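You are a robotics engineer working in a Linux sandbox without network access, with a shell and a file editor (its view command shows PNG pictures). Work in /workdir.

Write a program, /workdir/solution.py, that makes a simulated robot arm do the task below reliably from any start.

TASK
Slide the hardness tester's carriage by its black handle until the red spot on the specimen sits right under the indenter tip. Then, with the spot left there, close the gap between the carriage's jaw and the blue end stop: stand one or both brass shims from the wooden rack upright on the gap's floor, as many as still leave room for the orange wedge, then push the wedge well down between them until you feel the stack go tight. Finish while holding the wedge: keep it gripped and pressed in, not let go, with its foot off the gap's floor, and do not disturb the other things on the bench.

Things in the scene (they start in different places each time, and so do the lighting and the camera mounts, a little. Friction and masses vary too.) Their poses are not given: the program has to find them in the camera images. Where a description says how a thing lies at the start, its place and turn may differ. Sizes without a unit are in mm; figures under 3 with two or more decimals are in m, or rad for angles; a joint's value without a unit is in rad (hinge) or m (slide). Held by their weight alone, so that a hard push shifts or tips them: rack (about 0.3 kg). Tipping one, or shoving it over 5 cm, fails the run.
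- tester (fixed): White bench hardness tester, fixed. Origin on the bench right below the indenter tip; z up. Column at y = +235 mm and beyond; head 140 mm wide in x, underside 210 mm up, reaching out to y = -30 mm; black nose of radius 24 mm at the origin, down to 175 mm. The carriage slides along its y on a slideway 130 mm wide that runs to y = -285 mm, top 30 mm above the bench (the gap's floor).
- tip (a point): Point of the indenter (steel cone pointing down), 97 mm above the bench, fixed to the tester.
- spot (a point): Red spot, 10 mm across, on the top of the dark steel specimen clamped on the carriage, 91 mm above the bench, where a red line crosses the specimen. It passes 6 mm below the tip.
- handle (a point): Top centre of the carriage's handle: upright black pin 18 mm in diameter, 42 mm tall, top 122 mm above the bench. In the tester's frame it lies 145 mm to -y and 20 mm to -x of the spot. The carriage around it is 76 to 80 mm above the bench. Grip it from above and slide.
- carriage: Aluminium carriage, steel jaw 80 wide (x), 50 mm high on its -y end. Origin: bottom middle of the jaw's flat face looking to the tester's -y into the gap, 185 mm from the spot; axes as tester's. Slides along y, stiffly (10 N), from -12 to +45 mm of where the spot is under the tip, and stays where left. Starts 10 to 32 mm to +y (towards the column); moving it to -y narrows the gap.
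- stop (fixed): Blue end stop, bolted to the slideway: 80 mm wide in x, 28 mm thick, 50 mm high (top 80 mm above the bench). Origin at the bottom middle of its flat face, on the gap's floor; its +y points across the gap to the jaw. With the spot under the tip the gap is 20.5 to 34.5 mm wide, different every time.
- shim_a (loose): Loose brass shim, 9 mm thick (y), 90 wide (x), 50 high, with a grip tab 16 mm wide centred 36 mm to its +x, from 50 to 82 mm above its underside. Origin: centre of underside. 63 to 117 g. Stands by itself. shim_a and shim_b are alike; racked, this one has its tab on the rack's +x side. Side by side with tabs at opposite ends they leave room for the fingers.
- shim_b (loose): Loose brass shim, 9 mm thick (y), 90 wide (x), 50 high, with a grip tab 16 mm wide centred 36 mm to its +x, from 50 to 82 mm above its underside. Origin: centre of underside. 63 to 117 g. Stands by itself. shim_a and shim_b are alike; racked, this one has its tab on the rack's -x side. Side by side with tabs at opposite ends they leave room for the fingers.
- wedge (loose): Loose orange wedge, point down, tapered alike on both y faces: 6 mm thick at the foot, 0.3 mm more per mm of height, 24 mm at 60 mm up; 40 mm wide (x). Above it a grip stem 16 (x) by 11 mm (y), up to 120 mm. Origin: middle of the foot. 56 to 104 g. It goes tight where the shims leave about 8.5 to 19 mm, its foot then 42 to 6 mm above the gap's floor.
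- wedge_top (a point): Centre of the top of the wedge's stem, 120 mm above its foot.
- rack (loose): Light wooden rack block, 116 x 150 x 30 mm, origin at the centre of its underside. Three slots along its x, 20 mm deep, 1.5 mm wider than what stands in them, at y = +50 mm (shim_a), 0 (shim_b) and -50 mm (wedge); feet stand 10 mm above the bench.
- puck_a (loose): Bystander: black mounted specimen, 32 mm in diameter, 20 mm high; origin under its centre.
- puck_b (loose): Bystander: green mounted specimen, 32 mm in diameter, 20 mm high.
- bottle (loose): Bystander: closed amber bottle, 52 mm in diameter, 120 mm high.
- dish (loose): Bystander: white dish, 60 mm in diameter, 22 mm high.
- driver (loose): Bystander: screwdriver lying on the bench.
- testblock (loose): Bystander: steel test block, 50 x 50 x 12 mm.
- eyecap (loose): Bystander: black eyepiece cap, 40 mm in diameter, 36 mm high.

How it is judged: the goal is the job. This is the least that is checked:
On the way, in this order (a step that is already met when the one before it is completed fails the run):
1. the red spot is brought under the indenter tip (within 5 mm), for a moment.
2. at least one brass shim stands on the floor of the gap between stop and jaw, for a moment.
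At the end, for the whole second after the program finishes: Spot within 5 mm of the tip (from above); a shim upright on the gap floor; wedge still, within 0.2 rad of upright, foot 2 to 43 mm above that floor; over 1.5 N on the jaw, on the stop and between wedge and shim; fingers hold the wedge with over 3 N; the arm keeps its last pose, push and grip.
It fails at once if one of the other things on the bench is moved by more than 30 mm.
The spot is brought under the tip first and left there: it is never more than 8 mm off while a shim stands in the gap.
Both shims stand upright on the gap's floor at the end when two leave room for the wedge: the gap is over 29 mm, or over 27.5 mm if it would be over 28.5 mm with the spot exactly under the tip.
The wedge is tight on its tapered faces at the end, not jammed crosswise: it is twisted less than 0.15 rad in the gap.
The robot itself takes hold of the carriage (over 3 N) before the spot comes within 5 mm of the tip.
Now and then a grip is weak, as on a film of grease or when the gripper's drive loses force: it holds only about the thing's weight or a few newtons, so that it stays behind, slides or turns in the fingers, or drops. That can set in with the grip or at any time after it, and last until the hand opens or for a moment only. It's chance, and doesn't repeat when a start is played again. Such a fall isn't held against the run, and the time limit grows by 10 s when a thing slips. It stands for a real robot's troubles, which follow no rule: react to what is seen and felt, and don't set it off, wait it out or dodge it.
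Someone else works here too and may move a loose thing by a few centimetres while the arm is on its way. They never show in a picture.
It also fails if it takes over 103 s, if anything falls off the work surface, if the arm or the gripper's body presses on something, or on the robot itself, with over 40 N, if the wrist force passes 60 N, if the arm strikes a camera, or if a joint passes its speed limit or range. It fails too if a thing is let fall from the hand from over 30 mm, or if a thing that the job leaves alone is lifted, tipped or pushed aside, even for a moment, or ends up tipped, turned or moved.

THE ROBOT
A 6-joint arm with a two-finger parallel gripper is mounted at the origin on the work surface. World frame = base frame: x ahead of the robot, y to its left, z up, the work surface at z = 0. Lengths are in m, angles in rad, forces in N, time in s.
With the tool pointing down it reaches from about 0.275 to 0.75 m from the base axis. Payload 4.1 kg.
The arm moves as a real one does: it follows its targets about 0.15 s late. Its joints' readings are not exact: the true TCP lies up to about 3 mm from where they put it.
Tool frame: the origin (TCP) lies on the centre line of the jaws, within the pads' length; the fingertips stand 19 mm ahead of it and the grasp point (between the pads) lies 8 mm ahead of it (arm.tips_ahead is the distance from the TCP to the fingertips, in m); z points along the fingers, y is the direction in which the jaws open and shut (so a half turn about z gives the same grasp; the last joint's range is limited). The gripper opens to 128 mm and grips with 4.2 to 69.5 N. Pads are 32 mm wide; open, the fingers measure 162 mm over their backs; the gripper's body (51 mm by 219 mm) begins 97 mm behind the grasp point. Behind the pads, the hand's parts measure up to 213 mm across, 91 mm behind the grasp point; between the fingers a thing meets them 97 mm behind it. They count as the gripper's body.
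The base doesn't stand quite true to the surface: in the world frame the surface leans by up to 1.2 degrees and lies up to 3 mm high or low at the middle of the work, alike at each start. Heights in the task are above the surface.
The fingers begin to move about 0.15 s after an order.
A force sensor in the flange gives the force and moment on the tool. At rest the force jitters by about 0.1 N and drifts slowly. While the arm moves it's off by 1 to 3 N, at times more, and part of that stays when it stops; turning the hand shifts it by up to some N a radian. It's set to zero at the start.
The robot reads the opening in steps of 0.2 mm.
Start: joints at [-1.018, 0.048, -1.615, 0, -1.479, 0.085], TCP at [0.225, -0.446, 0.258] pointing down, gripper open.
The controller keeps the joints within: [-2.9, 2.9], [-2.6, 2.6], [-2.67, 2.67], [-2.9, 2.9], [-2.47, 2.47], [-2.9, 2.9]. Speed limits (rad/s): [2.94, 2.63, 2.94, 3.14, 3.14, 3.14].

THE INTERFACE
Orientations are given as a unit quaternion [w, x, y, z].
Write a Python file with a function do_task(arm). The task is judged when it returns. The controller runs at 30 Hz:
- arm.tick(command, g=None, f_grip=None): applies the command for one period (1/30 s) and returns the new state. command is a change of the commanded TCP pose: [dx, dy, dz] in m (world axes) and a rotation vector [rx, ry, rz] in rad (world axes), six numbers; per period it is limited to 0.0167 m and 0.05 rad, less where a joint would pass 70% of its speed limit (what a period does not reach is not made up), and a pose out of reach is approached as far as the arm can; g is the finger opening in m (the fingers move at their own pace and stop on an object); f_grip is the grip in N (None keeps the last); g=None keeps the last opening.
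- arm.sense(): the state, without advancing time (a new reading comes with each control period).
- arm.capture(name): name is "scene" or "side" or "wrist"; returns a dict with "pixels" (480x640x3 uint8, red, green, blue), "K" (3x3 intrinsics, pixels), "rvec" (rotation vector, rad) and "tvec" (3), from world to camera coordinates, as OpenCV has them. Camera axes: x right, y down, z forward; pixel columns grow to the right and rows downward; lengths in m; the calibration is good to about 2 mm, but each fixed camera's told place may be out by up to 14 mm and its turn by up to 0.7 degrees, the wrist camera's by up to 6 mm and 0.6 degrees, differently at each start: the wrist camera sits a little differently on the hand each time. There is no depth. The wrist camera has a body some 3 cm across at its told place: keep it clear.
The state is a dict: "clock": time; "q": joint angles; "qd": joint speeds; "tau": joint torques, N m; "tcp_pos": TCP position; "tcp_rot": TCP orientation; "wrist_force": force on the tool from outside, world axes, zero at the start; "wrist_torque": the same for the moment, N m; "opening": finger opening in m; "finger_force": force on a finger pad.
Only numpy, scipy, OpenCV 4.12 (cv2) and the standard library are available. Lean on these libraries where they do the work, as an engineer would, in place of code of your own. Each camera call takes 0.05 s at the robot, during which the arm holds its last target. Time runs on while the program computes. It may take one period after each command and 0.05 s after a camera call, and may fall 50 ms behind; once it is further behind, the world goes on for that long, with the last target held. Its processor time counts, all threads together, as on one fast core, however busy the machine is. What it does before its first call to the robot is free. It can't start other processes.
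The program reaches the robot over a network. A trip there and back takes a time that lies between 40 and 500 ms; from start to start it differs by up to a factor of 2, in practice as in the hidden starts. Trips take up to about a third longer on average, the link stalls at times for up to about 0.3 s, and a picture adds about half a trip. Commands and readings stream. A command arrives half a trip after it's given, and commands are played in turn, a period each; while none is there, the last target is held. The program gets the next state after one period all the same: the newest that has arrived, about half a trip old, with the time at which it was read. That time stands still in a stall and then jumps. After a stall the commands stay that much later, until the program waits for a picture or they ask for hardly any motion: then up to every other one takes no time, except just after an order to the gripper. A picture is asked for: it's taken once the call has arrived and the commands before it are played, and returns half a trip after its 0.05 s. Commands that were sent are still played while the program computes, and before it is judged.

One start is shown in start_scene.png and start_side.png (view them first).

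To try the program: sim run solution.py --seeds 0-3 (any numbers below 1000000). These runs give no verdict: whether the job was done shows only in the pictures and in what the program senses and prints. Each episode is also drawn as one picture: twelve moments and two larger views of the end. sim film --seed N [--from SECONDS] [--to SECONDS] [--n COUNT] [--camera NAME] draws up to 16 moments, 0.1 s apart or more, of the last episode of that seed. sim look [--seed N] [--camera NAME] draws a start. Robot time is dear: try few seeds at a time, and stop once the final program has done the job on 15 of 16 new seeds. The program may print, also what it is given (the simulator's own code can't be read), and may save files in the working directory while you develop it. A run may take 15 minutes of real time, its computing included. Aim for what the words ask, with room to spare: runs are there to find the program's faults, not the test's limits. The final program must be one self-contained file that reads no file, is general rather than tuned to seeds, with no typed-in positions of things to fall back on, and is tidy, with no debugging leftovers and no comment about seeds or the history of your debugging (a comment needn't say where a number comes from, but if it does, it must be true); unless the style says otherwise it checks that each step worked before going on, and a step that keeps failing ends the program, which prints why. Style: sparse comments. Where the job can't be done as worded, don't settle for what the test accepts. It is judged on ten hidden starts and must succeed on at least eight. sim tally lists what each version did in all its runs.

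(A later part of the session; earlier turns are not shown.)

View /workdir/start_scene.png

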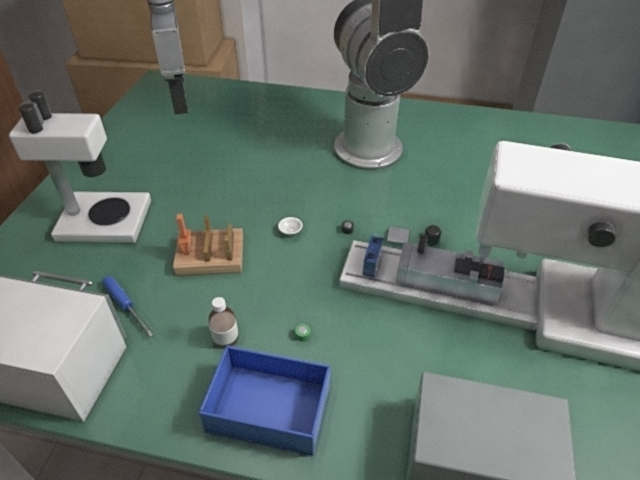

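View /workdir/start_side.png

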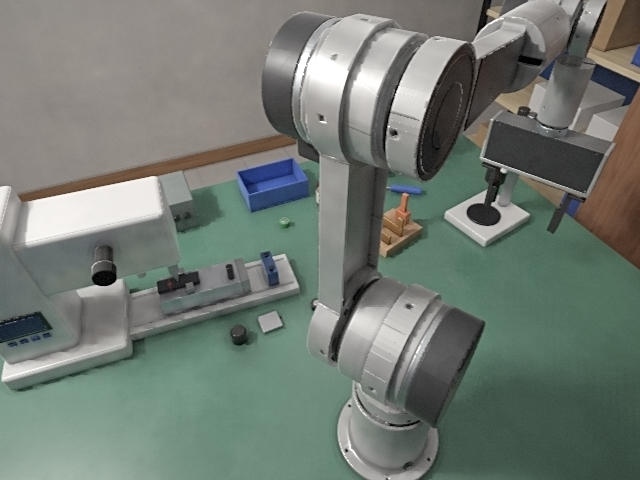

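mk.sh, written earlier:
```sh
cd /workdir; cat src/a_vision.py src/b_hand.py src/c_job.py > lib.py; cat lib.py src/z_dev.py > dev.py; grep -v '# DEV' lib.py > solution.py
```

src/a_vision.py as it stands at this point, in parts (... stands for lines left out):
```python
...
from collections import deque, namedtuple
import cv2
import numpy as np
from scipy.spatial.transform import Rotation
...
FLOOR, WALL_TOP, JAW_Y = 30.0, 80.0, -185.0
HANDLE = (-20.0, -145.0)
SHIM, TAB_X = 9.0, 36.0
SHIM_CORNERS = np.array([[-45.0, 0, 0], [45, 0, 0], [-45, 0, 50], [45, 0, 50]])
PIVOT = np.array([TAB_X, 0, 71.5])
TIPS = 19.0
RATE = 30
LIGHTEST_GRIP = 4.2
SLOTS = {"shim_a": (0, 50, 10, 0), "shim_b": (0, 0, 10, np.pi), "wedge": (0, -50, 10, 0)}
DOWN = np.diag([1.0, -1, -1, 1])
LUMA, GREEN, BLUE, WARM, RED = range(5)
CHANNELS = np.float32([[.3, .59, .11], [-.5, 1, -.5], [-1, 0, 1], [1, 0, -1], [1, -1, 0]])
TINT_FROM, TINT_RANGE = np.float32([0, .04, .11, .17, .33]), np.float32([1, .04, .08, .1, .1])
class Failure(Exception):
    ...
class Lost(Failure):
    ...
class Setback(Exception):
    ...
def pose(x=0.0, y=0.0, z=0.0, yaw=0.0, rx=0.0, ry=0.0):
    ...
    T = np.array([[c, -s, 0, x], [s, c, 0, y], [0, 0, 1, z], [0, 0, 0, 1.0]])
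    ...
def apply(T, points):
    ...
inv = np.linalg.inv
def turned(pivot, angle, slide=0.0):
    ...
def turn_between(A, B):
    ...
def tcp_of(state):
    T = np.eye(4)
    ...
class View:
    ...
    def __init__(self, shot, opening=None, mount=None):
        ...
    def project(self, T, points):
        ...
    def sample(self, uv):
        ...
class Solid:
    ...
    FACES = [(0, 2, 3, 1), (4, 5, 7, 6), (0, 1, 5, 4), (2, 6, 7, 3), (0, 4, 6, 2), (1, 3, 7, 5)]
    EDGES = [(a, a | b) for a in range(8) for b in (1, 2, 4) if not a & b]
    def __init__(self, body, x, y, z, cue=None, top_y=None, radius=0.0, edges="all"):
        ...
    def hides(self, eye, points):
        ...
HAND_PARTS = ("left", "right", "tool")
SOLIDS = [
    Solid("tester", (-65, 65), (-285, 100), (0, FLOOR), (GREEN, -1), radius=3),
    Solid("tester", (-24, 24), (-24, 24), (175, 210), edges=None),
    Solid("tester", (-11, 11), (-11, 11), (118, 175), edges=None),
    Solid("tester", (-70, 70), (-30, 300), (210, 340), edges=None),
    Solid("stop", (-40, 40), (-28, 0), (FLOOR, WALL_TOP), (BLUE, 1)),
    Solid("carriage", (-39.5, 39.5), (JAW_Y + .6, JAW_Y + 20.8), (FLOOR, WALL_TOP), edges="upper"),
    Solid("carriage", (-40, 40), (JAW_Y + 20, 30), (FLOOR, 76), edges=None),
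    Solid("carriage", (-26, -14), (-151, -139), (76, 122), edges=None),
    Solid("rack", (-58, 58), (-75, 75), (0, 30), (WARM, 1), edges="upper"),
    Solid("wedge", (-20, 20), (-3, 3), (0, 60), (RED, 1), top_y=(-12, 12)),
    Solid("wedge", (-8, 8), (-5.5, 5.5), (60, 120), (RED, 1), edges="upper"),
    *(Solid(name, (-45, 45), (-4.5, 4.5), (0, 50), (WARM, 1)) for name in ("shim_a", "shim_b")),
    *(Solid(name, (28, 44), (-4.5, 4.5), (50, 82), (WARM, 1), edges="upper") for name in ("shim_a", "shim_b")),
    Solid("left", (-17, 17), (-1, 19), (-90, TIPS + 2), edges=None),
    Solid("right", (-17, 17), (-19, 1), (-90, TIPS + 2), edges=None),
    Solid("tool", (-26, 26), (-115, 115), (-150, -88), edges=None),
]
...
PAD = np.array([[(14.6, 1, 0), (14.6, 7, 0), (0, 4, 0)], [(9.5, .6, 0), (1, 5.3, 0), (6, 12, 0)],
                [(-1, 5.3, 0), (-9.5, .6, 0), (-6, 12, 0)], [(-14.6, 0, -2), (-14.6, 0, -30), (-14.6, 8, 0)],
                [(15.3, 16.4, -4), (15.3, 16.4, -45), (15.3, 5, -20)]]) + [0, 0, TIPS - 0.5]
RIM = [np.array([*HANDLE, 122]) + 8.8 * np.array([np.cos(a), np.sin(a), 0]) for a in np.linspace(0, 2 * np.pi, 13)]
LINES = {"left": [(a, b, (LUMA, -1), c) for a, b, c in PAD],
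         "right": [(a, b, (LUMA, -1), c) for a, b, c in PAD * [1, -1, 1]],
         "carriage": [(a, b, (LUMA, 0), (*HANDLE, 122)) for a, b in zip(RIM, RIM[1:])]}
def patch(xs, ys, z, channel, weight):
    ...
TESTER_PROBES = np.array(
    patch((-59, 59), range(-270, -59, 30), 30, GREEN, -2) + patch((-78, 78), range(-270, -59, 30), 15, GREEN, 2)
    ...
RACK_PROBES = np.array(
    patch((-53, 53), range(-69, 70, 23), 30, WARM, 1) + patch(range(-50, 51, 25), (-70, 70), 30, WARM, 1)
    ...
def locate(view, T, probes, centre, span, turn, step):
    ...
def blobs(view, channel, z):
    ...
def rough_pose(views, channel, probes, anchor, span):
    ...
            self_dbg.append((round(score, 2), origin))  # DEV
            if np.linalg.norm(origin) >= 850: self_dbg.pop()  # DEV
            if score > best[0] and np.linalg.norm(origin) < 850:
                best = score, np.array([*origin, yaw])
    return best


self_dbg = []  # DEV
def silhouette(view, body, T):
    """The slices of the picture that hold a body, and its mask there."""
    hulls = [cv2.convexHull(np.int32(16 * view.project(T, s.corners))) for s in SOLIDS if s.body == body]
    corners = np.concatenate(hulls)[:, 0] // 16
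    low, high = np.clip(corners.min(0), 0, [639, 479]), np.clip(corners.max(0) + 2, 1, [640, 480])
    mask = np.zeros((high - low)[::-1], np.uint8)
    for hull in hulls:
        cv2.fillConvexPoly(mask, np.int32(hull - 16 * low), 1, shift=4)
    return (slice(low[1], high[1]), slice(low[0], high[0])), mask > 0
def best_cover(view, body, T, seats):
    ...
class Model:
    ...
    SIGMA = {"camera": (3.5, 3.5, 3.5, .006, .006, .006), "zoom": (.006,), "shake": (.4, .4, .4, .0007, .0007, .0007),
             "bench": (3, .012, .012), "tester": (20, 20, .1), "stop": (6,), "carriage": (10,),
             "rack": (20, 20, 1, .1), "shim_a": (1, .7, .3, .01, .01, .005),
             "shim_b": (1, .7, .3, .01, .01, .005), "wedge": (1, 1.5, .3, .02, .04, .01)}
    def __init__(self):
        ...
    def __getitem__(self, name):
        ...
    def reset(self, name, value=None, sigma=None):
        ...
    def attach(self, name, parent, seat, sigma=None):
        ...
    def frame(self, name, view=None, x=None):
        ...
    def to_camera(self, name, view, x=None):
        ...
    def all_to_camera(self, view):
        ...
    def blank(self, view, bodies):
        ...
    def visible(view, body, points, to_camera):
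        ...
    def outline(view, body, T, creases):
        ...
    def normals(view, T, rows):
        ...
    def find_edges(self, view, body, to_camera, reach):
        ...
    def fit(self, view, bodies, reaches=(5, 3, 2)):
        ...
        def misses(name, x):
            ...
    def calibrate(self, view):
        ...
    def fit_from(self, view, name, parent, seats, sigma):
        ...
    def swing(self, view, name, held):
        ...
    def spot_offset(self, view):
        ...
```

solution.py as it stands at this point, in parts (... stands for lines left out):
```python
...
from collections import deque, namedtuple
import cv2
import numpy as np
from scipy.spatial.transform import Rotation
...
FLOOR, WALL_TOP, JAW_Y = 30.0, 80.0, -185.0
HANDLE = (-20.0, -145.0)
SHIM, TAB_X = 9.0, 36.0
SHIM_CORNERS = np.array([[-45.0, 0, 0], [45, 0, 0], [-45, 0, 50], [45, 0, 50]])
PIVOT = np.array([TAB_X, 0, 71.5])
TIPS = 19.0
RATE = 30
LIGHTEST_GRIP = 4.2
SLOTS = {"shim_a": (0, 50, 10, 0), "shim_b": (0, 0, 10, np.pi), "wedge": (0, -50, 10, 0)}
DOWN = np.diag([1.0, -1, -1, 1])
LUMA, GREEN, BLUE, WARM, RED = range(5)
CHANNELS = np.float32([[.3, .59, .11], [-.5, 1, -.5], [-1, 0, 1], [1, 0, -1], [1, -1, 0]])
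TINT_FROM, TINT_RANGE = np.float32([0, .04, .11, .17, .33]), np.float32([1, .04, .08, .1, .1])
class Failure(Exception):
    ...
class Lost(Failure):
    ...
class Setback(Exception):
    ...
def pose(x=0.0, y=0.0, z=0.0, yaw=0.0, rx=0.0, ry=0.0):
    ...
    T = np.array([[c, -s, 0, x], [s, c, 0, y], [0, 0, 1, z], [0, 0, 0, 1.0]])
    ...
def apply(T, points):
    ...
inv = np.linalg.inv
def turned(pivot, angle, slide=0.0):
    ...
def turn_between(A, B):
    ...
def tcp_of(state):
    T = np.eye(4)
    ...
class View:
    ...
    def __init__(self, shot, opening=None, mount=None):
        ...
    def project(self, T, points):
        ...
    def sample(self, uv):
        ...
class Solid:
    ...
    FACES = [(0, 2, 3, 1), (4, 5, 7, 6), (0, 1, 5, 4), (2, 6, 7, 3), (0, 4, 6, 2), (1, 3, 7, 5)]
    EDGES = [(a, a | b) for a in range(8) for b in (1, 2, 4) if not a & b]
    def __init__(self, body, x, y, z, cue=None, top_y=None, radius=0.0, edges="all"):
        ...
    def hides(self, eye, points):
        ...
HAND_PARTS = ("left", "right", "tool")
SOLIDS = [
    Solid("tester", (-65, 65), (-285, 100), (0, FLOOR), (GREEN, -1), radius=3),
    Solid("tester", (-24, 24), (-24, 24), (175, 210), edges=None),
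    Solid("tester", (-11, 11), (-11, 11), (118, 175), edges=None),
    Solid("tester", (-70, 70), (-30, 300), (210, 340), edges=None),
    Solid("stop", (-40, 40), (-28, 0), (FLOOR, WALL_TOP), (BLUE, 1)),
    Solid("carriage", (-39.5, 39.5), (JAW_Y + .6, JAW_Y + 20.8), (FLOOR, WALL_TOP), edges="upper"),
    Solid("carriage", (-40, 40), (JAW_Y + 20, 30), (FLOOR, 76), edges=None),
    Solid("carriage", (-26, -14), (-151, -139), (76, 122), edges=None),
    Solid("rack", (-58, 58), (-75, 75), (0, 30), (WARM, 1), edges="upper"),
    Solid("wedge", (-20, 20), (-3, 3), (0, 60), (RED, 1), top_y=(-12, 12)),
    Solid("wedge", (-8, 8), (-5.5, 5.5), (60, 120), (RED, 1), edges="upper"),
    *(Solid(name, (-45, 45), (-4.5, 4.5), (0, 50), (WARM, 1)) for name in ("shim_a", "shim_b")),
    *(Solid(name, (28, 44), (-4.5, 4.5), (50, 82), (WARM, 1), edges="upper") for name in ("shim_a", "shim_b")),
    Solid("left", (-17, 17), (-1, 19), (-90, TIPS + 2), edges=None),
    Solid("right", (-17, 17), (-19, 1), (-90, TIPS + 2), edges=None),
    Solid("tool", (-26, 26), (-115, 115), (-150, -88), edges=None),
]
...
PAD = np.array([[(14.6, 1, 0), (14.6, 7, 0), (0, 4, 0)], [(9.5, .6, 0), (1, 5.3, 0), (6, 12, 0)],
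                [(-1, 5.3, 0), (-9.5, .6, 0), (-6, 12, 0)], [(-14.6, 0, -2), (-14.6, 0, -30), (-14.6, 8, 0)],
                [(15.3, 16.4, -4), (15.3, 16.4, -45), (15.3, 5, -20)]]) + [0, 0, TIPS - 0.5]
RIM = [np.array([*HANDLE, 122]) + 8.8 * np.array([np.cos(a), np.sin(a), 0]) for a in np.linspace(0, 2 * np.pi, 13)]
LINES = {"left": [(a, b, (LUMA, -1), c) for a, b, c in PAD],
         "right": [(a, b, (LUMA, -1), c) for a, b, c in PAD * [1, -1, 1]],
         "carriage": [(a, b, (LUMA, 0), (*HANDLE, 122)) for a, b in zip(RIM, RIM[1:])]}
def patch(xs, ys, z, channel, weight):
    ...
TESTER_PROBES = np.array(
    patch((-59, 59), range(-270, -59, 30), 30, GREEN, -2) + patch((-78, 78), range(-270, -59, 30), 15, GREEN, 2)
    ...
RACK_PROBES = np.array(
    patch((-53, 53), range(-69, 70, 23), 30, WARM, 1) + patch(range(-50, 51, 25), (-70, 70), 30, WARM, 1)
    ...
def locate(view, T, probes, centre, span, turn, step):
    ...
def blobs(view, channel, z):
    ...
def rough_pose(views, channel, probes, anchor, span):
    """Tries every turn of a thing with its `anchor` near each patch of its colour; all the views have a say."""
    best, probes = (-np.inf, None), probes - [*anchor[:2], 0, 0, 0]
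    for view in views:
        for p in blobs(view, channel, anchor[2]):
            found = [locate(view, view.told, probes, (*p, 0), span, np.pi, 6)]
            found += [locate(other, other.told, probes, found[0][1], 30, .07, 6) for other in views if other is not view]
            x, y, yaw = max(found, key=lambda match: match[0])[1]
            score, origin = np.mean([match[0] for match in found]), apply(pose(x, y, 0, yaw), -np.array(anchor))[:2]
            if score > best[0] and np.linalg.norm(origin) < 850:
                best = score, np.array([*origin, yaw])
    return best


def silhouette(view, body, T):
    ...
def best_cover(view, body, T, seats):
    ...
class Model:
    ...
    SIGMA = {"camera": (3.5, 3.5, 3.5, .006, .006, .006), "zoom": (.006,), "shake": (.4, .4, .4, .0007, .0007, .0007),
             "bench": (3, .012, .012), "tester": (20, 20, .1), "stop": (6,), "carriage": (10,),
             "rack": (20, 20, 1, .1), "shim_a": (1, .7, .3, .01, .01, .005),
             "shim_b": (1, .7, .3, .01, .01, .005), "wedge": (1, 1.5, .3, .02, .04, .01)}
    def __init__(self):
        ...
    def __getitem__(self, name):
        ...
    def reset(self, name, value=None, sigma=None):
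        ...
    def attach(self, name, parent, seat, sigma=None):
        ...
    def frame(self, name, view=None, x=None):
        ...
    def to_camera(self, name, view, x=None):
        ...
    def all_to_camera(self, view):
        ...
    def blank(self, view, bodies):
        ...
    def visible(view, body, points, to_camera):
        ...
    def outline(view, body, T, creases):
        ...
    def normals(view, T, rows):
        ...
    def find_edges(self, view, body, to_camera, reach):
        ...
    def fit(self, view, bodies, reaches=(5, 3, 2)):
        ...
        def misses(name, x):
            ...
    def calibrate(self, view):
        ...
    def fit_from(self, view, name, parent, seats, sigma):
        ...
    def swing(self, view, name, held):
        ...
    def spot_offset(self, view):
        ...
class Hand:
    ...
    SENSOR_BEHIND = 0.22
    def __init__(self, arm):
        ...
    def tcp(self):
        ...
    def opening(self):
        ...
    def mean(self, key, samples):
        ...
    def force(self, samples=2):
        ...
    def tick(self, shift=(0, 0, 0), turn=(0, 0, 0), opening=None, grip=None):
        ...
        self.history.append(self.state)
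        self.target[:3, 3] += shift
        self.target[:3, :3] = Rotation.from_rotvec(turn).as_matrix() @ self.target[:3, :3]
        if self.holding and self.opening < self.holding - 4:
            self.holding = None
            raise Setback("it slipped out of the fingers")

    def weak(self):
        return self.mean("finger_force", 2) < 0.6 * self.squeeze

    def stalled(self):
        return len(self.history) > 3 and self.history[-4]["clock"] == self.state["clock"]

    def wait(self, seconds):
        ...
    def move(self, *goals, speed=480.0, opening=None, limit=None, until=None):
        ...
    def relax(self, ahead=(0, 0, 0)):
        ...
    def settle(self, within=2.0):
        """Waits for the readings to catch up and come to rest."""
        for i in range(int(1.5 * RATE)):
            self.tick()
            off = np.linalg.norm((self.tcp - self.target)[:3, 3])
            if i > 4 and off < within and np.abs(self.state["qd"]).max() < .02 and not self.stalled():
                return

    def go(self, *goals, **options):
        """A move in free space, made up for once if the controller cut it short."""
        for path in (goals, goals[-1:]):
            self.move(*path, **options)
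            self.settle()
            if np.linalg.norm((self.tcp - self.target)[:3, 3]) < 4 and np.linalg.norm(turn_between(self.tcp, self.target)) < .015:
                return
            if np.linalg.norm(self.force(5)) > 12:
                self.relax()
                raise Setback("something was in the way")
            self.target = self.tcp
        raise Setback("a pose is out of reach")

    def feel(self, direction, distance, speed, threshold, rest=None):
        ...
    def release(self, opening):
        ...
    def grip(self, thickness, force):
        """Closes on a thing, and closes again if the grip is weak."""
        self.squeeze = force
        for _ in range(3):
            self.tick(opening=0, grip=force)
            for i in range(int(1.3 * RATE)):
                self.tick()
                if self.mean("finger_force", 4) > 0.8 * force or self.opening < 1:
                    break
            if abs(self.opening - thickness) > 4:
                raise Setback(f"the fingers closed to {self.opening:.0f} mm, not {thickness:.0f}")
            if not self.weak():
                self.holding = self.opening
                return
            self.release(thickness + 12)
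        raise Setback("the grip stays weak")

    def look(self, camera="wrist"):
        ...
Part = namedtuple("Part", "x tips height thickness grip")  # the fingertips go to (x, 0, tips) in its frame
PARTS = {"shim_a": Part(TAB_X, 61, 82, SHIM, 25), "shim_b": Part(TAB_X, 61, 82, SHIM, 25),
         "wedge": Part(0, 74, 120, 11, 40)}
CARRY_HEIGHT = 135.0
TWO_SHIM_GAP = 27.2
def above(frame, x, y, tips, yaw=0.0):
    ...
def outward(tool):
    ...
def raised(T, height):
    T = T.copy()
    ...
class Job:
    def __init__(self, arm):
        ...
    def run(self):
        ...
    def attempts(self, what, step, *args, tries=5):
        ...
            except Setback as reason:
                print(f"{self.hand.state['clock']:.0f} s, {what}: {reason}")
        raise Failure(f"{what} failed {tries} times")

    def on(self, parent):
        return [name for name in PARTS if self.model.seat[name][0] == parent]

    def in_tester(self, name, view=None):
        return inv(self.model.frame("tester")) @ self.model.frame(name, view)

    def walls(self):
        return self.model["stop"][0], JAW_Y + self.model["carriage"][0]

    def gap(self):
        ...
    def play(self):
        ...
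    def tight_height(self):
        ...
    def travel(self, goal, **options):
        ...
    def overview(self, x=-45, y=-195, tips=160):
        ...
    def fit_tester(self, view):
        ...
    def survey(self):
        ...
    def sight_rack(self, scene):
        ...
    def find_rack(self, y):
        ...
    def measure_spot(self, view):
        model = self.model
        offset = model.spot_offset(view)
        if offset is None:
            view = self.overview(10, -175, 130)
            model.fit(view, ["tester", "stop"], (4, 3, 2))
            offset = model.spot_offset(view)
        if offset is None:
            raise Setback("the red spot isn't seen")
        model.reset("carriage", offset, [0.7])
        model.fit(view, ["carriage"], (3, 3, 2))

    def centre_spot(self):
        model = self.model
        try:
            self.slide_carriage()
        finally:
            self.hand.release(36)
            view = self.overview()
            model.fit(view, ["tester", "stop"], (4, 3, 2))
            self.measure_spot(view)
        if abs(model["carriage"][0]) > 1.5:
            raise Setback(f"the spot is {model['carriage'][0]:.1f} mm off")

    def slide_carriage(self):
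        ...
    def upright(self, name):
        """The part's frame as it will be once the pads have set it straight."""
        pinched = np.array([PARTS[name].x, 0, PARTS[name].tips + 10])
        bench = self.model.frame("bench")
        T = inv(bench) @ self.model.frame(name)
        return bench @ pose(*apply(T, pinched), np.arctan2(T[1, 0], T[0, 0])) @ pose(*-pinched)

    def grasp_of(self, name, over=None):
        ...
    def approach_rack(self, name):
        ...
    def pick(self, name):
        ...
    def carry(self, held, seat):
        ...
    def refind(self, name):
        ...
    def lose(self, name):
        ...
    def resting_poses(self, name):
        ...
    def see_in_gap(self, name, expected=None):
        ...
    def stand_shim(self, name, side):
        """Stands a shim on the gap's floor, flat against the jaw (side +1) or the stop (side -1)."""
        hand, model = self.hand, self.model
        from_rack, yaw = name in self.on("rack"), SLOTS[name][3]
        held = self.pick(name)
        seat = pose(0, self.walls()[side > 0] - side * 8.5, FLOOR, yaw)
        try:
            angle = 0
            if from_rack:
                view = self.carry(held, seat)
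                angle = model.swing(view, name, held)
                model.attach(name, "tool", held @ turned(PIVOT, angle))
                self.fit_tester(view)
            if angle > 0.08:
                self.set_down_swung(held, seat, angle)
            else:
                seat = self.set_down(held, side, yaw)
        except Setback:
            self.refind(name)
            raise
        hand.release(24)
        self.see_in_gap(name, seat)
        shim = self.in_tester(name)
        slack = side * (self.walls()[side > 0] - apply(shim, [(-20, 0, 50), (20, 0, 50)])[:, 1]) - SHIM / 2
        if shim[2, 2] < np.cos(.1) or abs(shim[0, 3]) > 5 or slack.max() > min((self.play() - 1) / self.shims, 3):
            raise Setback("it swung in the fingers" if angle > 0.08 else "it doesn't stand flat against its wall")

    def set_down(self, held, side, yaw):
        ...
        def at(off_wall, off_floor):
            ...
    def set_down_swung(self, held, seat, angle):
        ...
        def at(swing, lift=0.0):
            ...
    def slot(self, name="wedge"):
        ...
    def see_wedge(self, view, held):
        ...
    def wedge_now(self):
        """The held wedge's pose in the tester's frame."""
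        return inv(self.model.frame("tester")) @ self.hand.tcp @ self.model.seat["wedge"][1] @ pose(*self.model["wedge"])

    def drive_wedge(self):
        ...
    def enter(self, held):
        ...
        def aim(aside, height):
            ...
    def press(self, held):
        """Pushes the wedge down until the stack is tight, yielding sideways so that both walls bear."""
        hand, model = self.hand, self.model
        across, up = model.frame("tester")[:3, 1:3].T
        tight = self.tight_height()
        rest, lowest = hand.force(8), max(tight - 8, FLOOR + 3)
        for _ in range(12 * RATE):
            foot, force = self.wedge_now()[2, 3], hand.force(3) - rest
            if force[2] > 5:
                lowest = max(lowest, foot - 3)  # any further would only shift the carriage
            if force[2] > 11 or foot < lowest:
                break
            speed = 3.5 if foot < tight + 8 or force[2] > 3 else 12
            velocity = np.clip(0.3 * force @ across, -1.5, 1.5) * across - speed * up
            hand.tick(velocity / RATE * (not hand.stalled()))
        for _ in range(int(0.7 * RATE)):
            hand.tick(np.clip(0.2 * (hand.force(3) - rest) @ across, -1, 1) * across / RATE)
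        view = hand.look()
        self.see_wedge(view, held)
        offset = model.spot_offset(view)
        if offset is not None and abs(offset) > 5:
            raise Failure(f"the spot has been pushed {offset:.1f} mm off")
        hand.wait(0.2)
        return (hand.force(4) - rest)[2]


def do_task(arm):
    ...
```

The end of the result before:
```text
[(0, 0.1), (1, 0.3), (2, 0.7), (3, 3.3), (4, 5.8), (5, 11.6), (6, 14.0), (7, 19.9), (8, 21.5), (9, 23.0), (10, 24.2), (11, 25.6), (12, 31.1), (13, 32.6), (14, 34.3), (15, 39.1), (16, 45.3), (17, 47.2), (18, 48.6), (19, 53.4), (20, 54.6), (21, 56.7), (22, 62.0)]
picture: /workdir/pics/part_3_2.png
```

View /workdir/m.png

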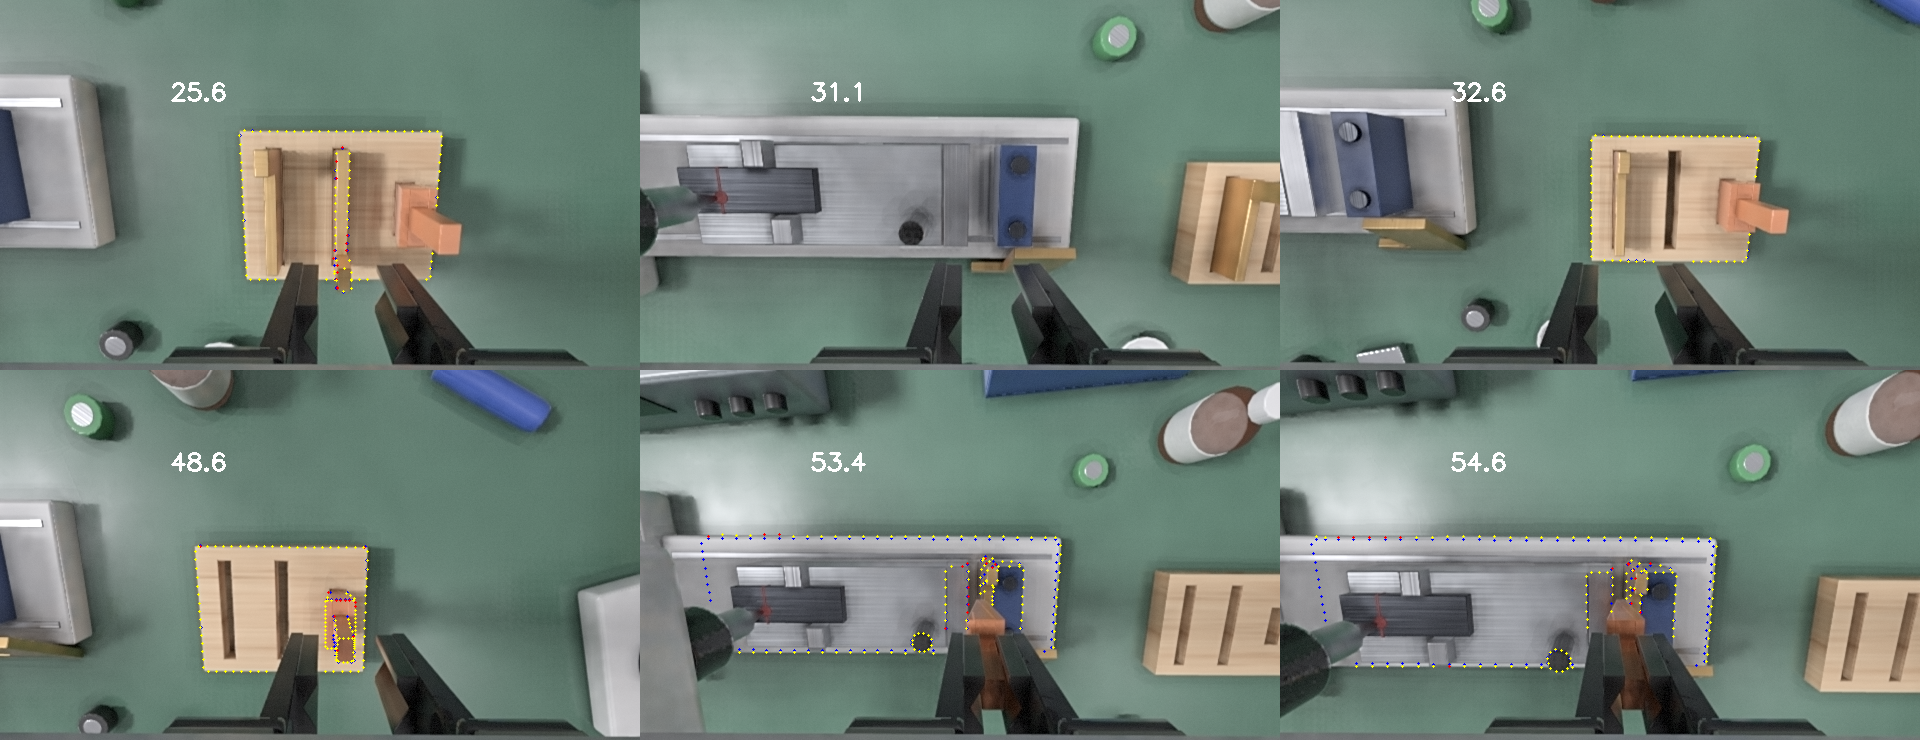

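```bash
cd /workdir; python3 - <<'E'
s=open('src/c_job.py').read()
s=s.replace("max(tight - 8, FLOOR + 3)","tight - 10")
s=s.replace('''        if shim[2, 2] < np.cos(.1) or abs(shim[0, 3]) > 5 or slack.max() > min((self.play() - 1) / self.shims, 3):''','''        allowed = np.clip((self.play() - 1) / self.shims, 1.3, 3)
        if shim[2, 2] < np.cos(.1) or abs(shim[0, 3]) > 5 or slack.max() > allowed:''')
s=s.replace('''        return inv(self.model.frame("tester")) @ self.hand.tcp @ self.model.seat["wedge"][1] @ pose(*self.model["wedge"])''','''        model = self.model
        return inv(model.frame("tester")) @ self.hand.tcp @ model.seat["wedge"][1] @ pose(*model["wedge"])''')
s=s.replace("def in_tester(self, name, view=None):","def in_tester(self, name):").replace("self.model.frame(name, view)\n","self.model.frame(name)\n")
s=s.replace('''yielding sideways so that both walls bear."""''','''yielding sideways; returns the push it ends with."""''')
open('src/c_job.py','w').write(s)
s=open('src/b_hand.py').read()
s=s.replace("for i in range(int(1.3","for _ in range(int(1.3")
s=s.replace('''            if np.linalg.norm((self.tcp - self.target)[:3, 3]) < 4 and np.linalg.norm(turn_between(self.tcp, self.target)) < .015:''','''            if self.lag() < 4 and np.linalg.norm(turn_between(self.tcp, self.target)) < .015:''')
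s=s.replace('''            off = np.linalg.norm((self.tcp - self.target)[:3, 3])
            if i > 4 and off < within''','''            if i > 4 and self.lag() < within''')
s=s.replace('''    def weak(self):''','''    def lag(self):
        return np.linalg.norm((self.tcp - self.target)[:3, 3])

    def weak(self):''')
open('src/b_hand.py','w').write(s)
s=open('src/a_vision.py').read()
s=s.replace('''            found += [locate(other, other.told, probes, found[0][1], 30, .07, 6) for other in views if other is not view]''','''            found += [locate(v, v.told, probes, found[0][1], 30, .07, 6) for v in views if v is not view]''')
s=s.replace("\n\nself_dbg = []  # DEV\n","\n\nself_dbg = []  # DEV\n")
open('src/a_vision.py','w').write(s)
E
sh mk.sh; awk 'length>120' solution.py; grep -nE "log\(|dbg|\.last|\.pm|DEV" solution.py; wc -l solution.py; sim run solution.py --seeds 100-115 > o.txt; cat o.txt | grep -v printed
```

```text
1014 solution.py
seed 100: ran (51.26 s, 1.06 s of it while the program computed)
  peaks (forces smoothed over 0.04 s; joint_speed as a share of its limit): {'wrist_N': 17.99, 'joint_speed': 0.47}
    32 s, driving the wedge: the grip went weak
    Done: 1 shim(s), wedge pressed in with 18 N, its foot 11 mm above the floor
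seed 101: ran (44.37 s, 0.83 s of it while the program computed)
  peaks (forces smoothed over 0.04 s; joint_speed as a share of its limit): {'wrist_N': 19.75, 'joint_speed': 0.48}
    Done: 1 shim(s), wedge pressed in with 18 N, its foot 27 mm above the floor
seed 102: ran (54.18 s, 1.34 s of it while the program computed)
  peaks (forces smoothed over 0.04 s; joint_speed as a share of its limit): {'wrist_N': 19.01, 'joint_speed': 0.5}
    Done: 2 shim(s), wedge pressed in with 18 N, its foot 40 mm above the floor
seed 103: ran (62.12 s, 1.35 s of it while the program computed)
  peaks (forces smoothed over 0.04 s; joint_speed as a share of its limit): {'wrist_N': 19.9, 'joint_speed': 0.46}
    Done: 2 shim(s), wedge pressed in with 17 N, its foot 18 mm above the floor
seed 104: ran (57.51 s, 1.0 s of it while the program computed)
  peaks (forces smoothed over 0.04 s; joint_speed as a share of its limit): {'wrist_N': 18.71, 'joint_speed': 0.46}
    33 s, driving the wedge: the grip went weak
    39 s, driving the wedge: the grip went weak
    Done: 1 shim(s), wedge pressed in with 19 N, its foot 21 mm above the floor
seed 105: ran (58.28 s, 1.16 s of it while the program computed)
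  peaks (forces smoothed over 0.04 s; joint_speed as a share of its limit): {'wrist_N': 17.83, 'joint_speed': 0.47}
    Done: 2 shim(s), wedge pressed in with 16 N, its foot 26 mm above the floor
seed 106: ran (59.19 s, 1.37 s of it while the program computed)
  peaks (forces smoothed over 0.04 s; joint_speed as a share of its limit): {'wrist_N': 19.98, 'joint_speed': 0.48}
    Done: 2 shim(s), wedge pressed in with 17 N, its foot 28 mm above the floor
seed 107: ran (60.93 s, 1.22 s of it while the program computed)
  peaks (forces smoothed over 0.04 s; joint_speed as a share of its limit): {'wrist_N': 19.78, 'joint_speed': 0.46}
    Done: 2 shim(s), wedge pressed in with 18 N, its foot 20 mm above the floor
seed 108: ran (63.13 s, 1.38 s of it while the program computed)
  peaks (forces smoothed over 0.04 s; joint_speed as a share of its limit): {'wrist_N': 23.08, 'joint_speed': 0.48}
    46 s, driving the wedge: the grip went weak
    Done: 2 shim(s), wedge pressed in with 17 N, its foot 20 mm above the floor
seed 109: ran (66.65 s, 1.37 s of it while the program computed)
  peaks (forces smoothed over 0.04 s; joint_speed as a share of its limit): {'wrist_N': 18.69, 'joint_speed': 0.45}
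    49 s, driving the wedge: the grip went weak
    Done: 2 shim(s), wedge pressed in with 19 N, its foot 28 mm above the floor
seed 110: ran (42.81 s, 1.19 s of it while the program computed)
  peaks (forces smoothed over 0.04 s; joint_speed as a share of its limit): {'wrist_N': 22.8, 'joint_speed': 0.47}
    Done: 1 shim(s), wedge pressed in with 18 N, its foot 26 mm above the floor
seed 111: ran (60.99 s, 1.65 s of it while the program computed)
  peaks (forces smoothed over 0.04 s; joint_speed as a share of its limit): {'wrist_N': 22.24, 'joint_speed': 0.46}
    Done: 2 shim(s), wedge pressed in with 21 N, its foot 17 mm above the floor
seed 112: ran (55.47 s, 1.18 s of it while the program computed)
  peaks (forces smoothed over 0.04 s; joint_speed as a share of its limit): {'wrist_N': 20.32, 'joint_speed': 0.58}
    Done: 2 shim(s), wedge pressed in with 17 N, its foot 40 mm above the floor
seed 113: ran (42.06 s, 1.0 s of it while the program computed)
  peaks (forces smoothed over 0.04 s; joint_speed as a share of its limit): {'wrist_N': 19.54, 'joint_speed': 0.48}
    Done: 1 shim(s), wedge pressed in with 14 N, its foot 29 mm above the floor
seed 114: ran (45.53 s, 0.99 s of it while the program computed)
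  peaks (forces smoothed over 0.04 s; joint_speed as a share of its limit): {'wrist_N': 16.21, 'joint_speed': 0.47}
    Done: 1 shim(s), wedge pressed in with 17 N, its foot 13 mm above the floor
seed 115: ran (61.58 s, 1.22 s of it while the program computed)
  peaks (forces smoothed over 0.04 s; joint_speed as a share of its limit): {'wrist_N': 27.28, 'joint_speed': 0.48}
    Done: 2 shim(s), wedge pressed in with 18 N, its foot 14 mm above the floor
seed 100 drawn, picture: /workdir/pics/film_48_100.png
seed 101 drawn, picture: /workdir/pics/film_48_101.png
seed 102 drawn, picture: /workdir/pics/film_48_102.png
seed 103 drawn, picture: /workdir/pics/film_48_103.png
seed 104 drawn, picture: /workdir/pics/film_48_104.png
seed 105 drawn, picture: /workdir/pics/film_48_105.png
seed 106 drawn, picture: /workdir/pics/film_48_106.png
seed 107 drawn, picture: /workdir/pics/film_48_107.png
seed 108 drawn, picture: /workdir/pics/film_48_108.png
seed 109 drawn, picture: /workdir/pics/film_48_109.png
seed 110 drawn, picture: /workdir/pics/film_48_110.png
seed 111 drawn, picture: /workdir/pics/film_48_111.png
seed 112 drawn, picture: /workdir/pics/film_48_112.png
seed 113 drawn, picture: /workdir/pics/film_48_113.png
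seed 114 drawn, picture: /workdir/pics/film_48_114.png
seed 115 drawn, picture: /workdir/pics/film_48_115.png
16 run
```

```bash
cd /workdir; python3 -c "
import cv2,numpy as np
F=[cv2.imread(f'pics/film_48_{s}.png') for s in range(100,116)]
I=[cv2.resize(f[800:1010,10:430],(480,240),interpolation=cv2.INTER_CUBIC) for f in F]
cv2.imwrite('m.png',np.vstack([np.hstack(I[i:i+4]) for i in range(0,16,4)]))
I=[cv2.resize(np.vstack([f[70:190,20:260],f[520:640,920:1160]]),(480,480),interpolation=cv2.INTER_CUBIC) for f in F]
cv2.imwrite('m2.png',np.vstack([np.hstack(I[i:i+4]) for i in range(0,16,4)]))
"; sed -n 1,40p solution.py; grep -n "^ *#\|  # " solution.py; grep -n -B3 -A3 "^def silhouette" solution.py; sim tally | tail -8
```

View /workdir/m.png

View /workdir/m2.png

```text
"""Centres the hardness tester's specimen, then packs the carriage's gap with shims and the wedge."""
from collections import deque, namedtuple

import cv2
import numpy as np
from scipy.spatial.transform import Rotation

cv2.setNumThreads(1)

# Lengths are in mm and angles in rad, except in the calls to the arm.
FLOOR, WALL_TOP, JAW_Y = 30.0, 80.0, -185.0
HANDLE = (-20.0, -145.0)
SHIM, TAB_X = 9.0, 36.0
SHIM_CORNERS = np.array([[-45.0, 0, 0], [45, 0, 0], [-45, 0, 50], [45, 0, 50]])
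PIVOT = np.array([TAB_X, 0, 71.5])
TIPS = 19.0
RATE = 30
LIGHTEST_GRIP = 4.2
SLOTS = {"shim_a": (0, 50, 10, 0), "shim_b": (0, 0, 10, np.pi), "wedge": (0, -50, 10, 0)}
DOWN = np.diag([1.0, -1, -1, 1])

LUMA, GREEN, BLUE, WARM, RED = range(5)
CHANNELS = np.float32([[.3, .59, .11], [-.5, 1, -.5], [-1, 0, 1], [1, 0, -1], [1, -1, 0]])
TINT_FROM, TINT_RANGE = np.float32([0, .04, .11, .17, .33]), np.float32([1, .04, .08, .1, .1])


class Failure(Exception):
    """The job can't go on."""


class Lost(Failure):
    """A part has fallen where it can't be picked up."""


class Setback(Exception):
    """A step went wrong and may be tried again."""


def pose(x=0.0, y=0.0, z=0.0, yaw=0.0, rx=0.0, ry=0.0):
    c, s = np.cos(yaw), np.sin(yaw)
10:# Lengths are in mm and angles in rad, except in the calls to the arm.
135:# Further edges, as (start, end, cue, a point on the inner side). The V-grooved pad was measured in wrist pictures.
149:# Points of a thing and its surroundings, each with a colour that it has (+) or lacks (-).
583:Part = namedtuple("Part", "x tips height thickness grip")  # the fingertips go to (x, 0, tips) in its frame
667:    # Finding the tester and the rack
707:    # The carriage
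749:    # Taking a part
853:    # The shims
920:    # The wedge
993:                lowest = max(lowest, foot - 3)  # any further would only shift the carriage
201-    return best
202-
203-
204:def silhouette(view, body, T):
205-    """The slices of the picture that hold a body, and its mask there."""
206-    hulls = [cv2.convexHull(np.int32(16 * view.project(T, s.corners))) for s in SOLIDS if s.body == body]
207-    corners = np.concatenate(hulls)[:, 0] // 16
version 5, dev.py: 3 runs, on seeds 0-2; peak wrist force 27 N, highest fall 0 mm, largest shift of a thing to be left alone 1 mm
version 6, dev.py: 6 runs, on seeds 4-9; peak wrist force 23 N, highest fall 0 mm, largest shift of a thing to be left alone 1 mm
version 7, dev2.py: 1 runs, on seeds 4; peak wrist force 13 N, highest fall 0 mm, largest shift of a thing to be left alone 0 mm
version 8, dev2.py: 1 runs, on seeds 8; peak wrist force 19 N, highest fall 0 mm, largest shift of a thing to be left alone 2 mm
version 9, dev.py: 12 runs, on seeds 10-21; peak wrist force 49 N, highest fall 0 mm, largest shift of a thing to be left alone 1 mm
version 10, dev.py: 1 runs, on seeds 11; peak wrist force 21 N, highest fall 0 mm, largest shift of a thing to be left alone 0 mm
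version 11, dev2.py: 1 runs, on seeds 2; peak wrist force 18 N, highest fall 76 mm, largest shift of a thing to be left alone 0 mm
version 12, solution.py as it stands: 16 runs, on seeds 100-115; peak wrist force 27 N, highest fall 0 mm, largest shift of a thing to be left alone 0 mm
```

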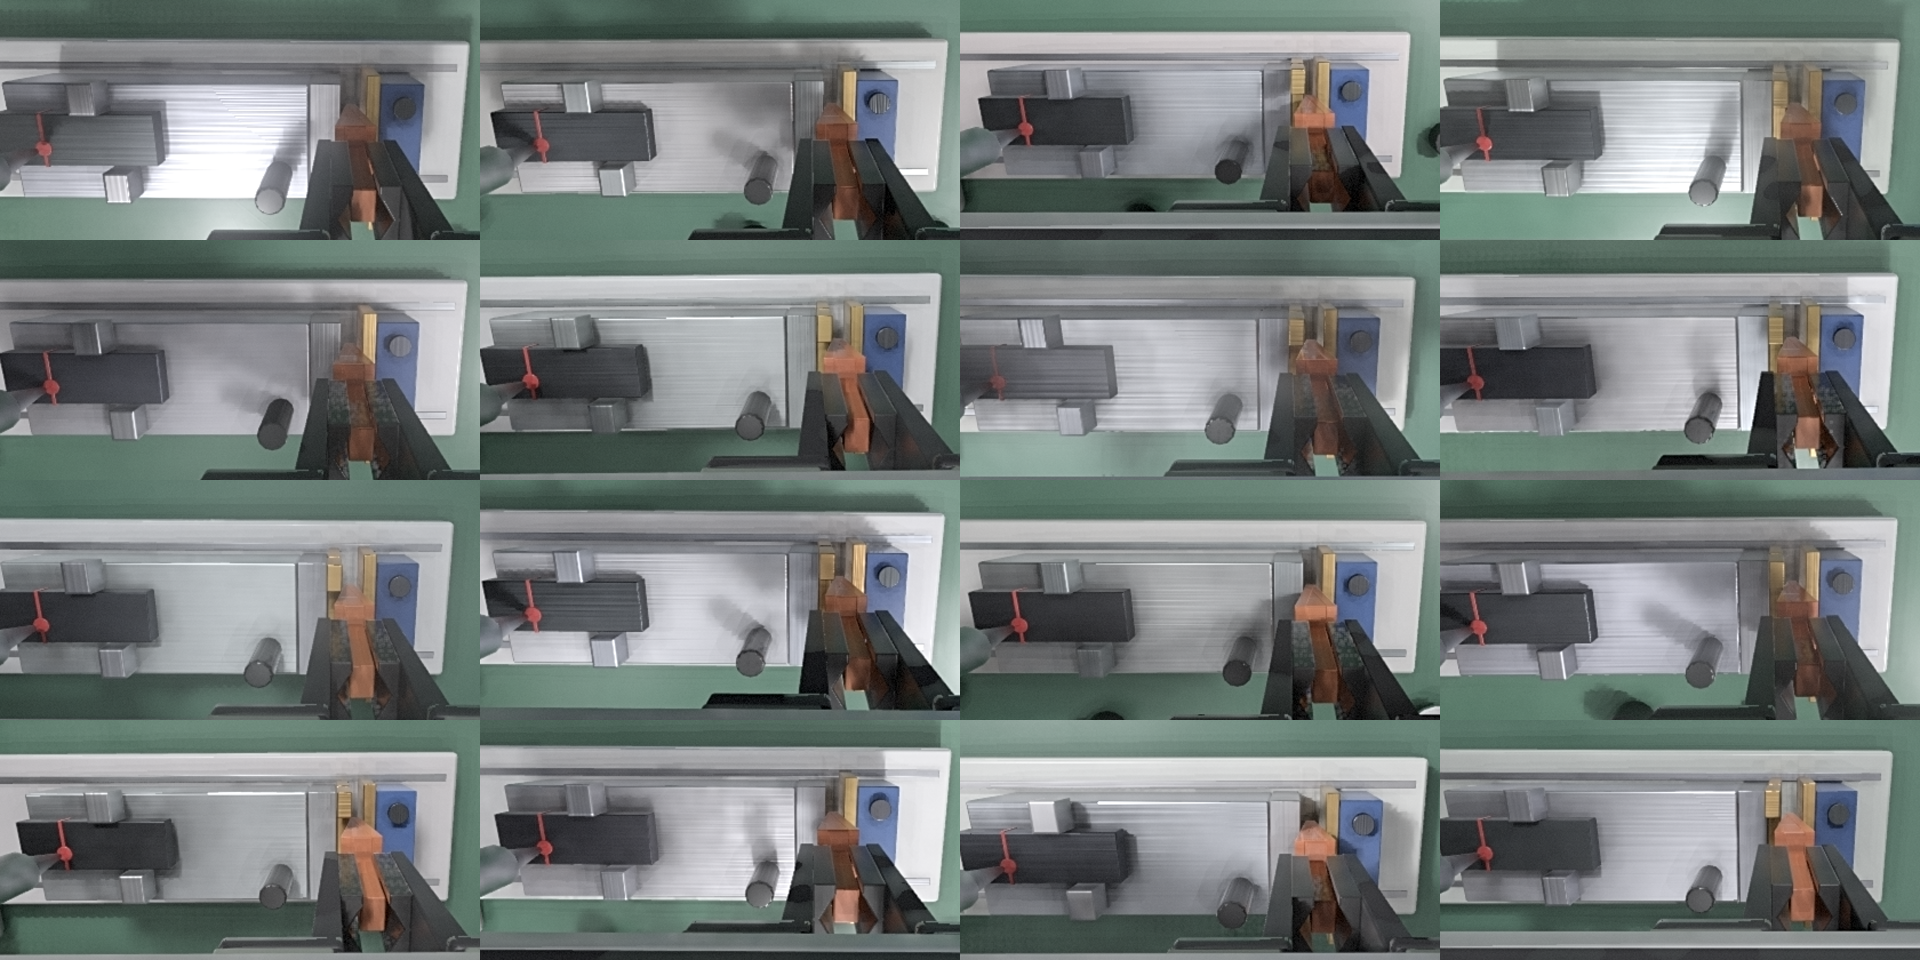

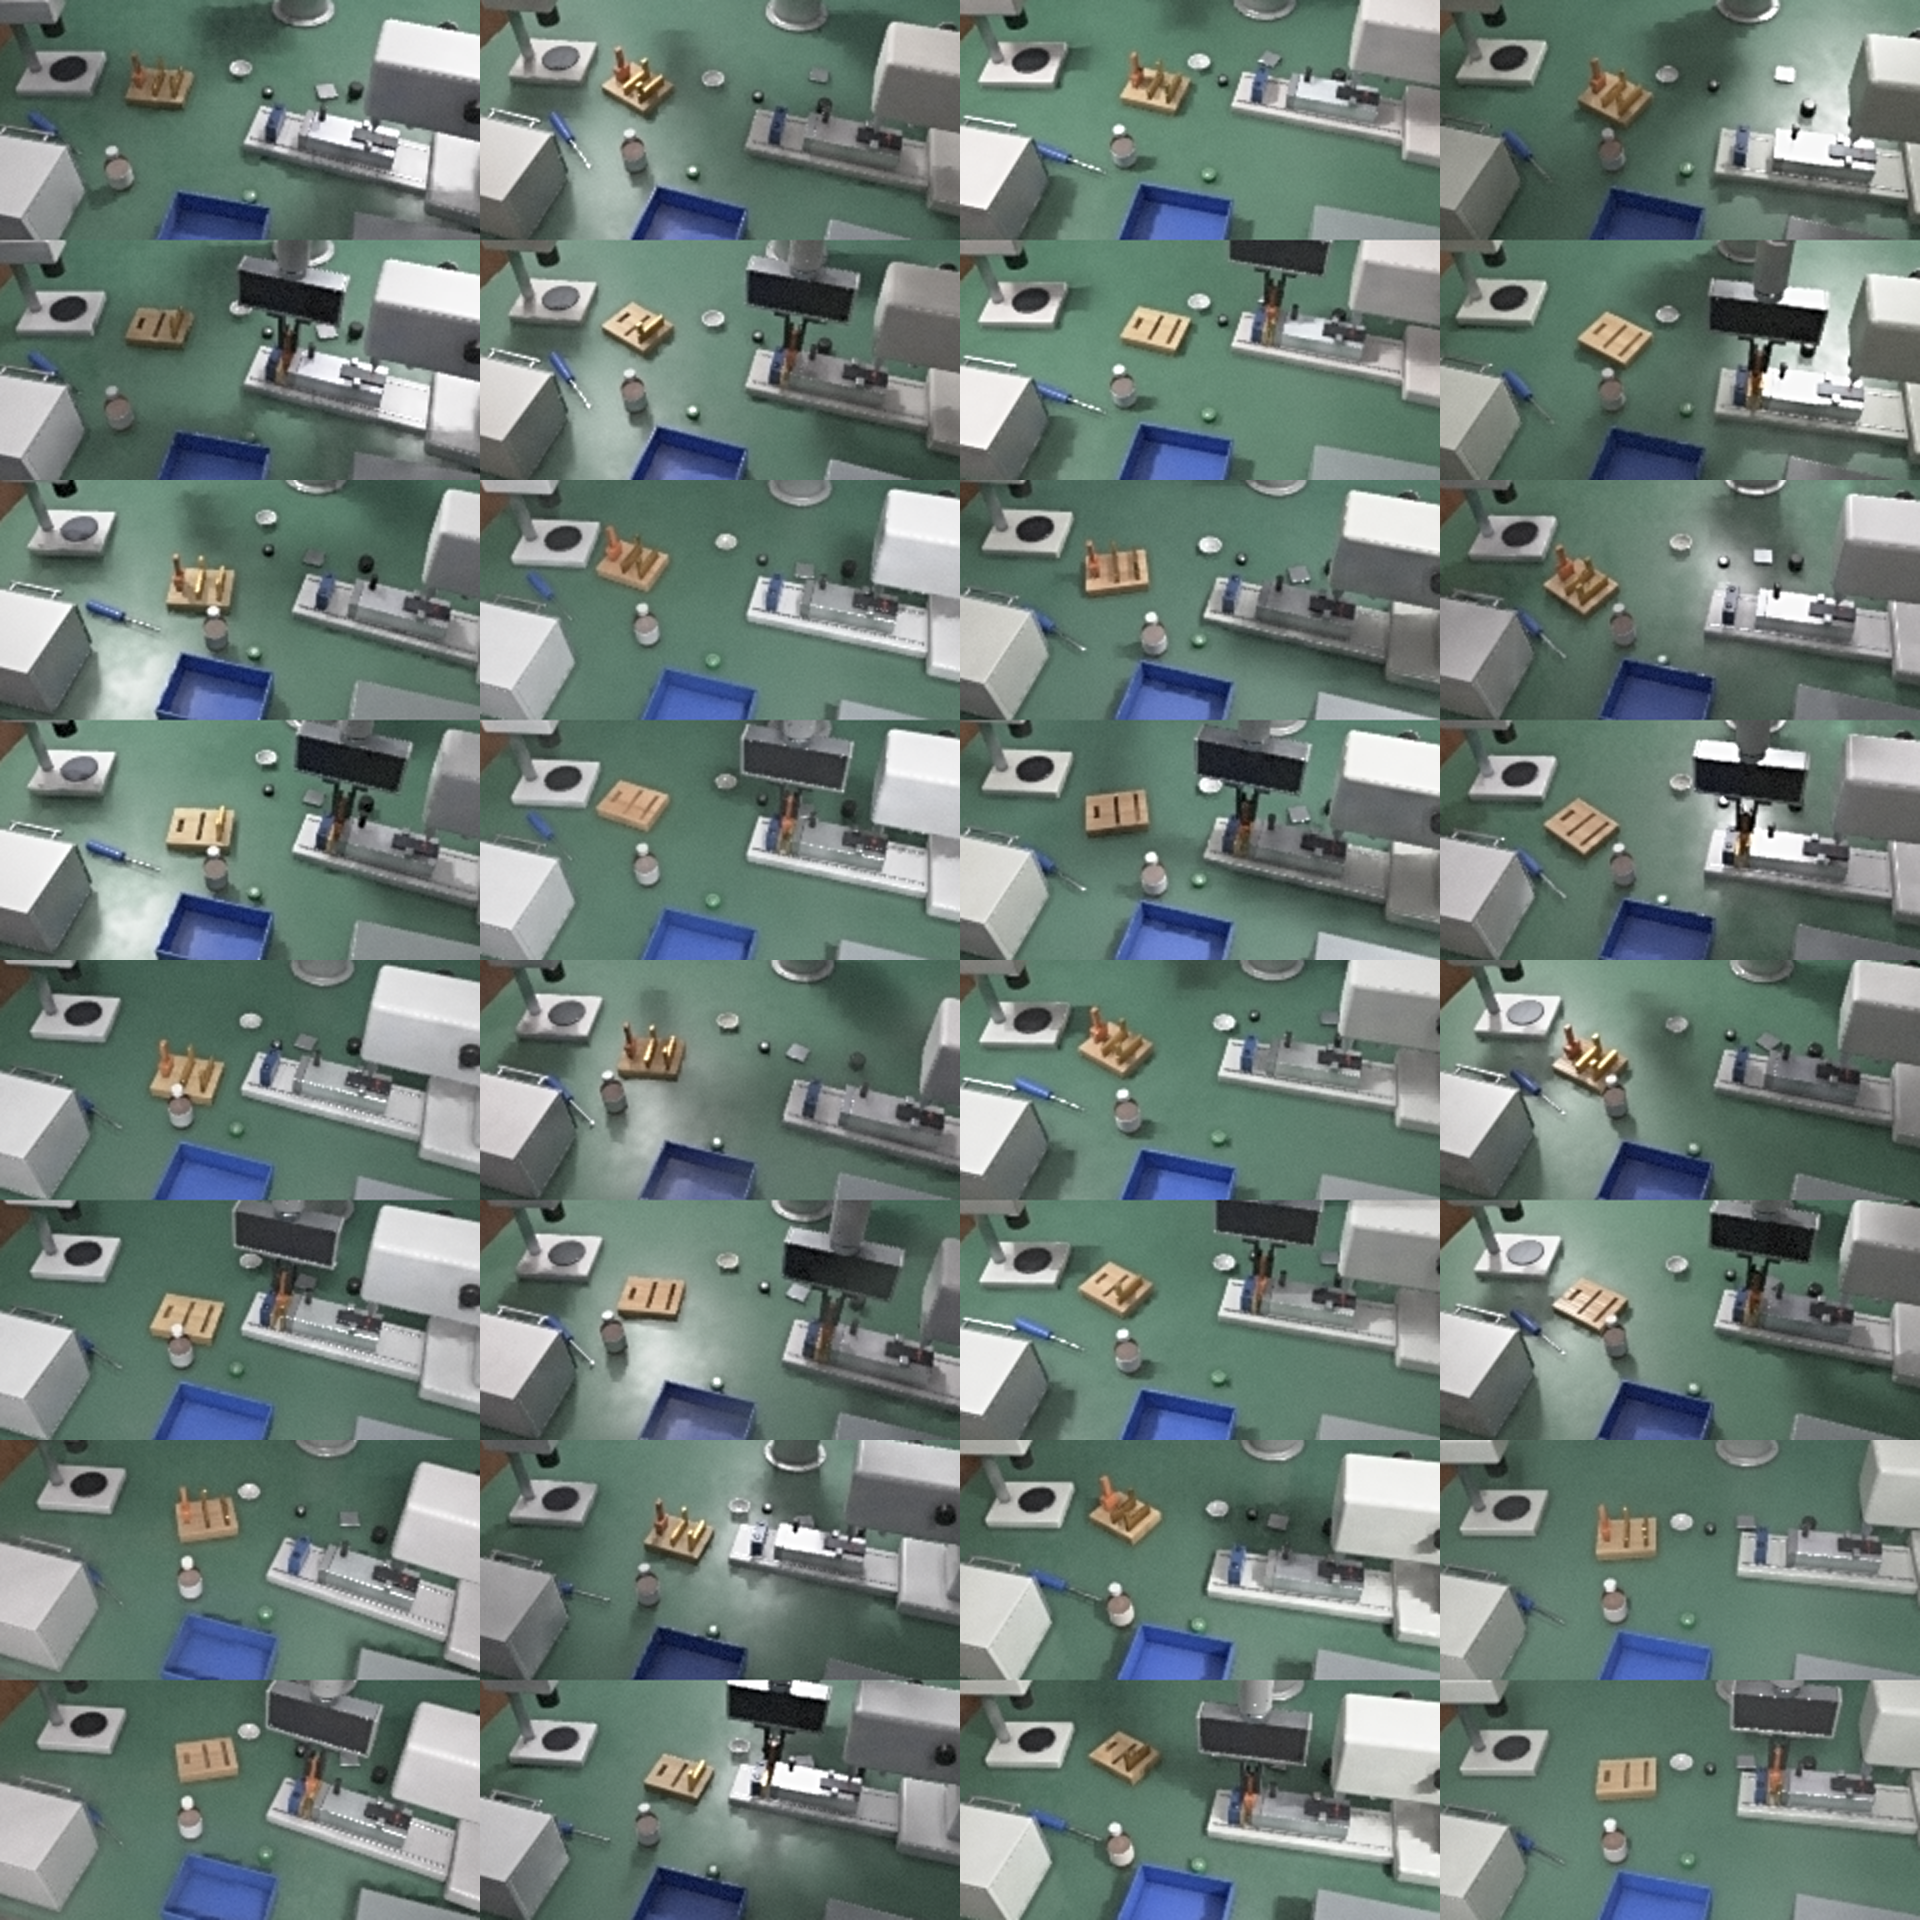

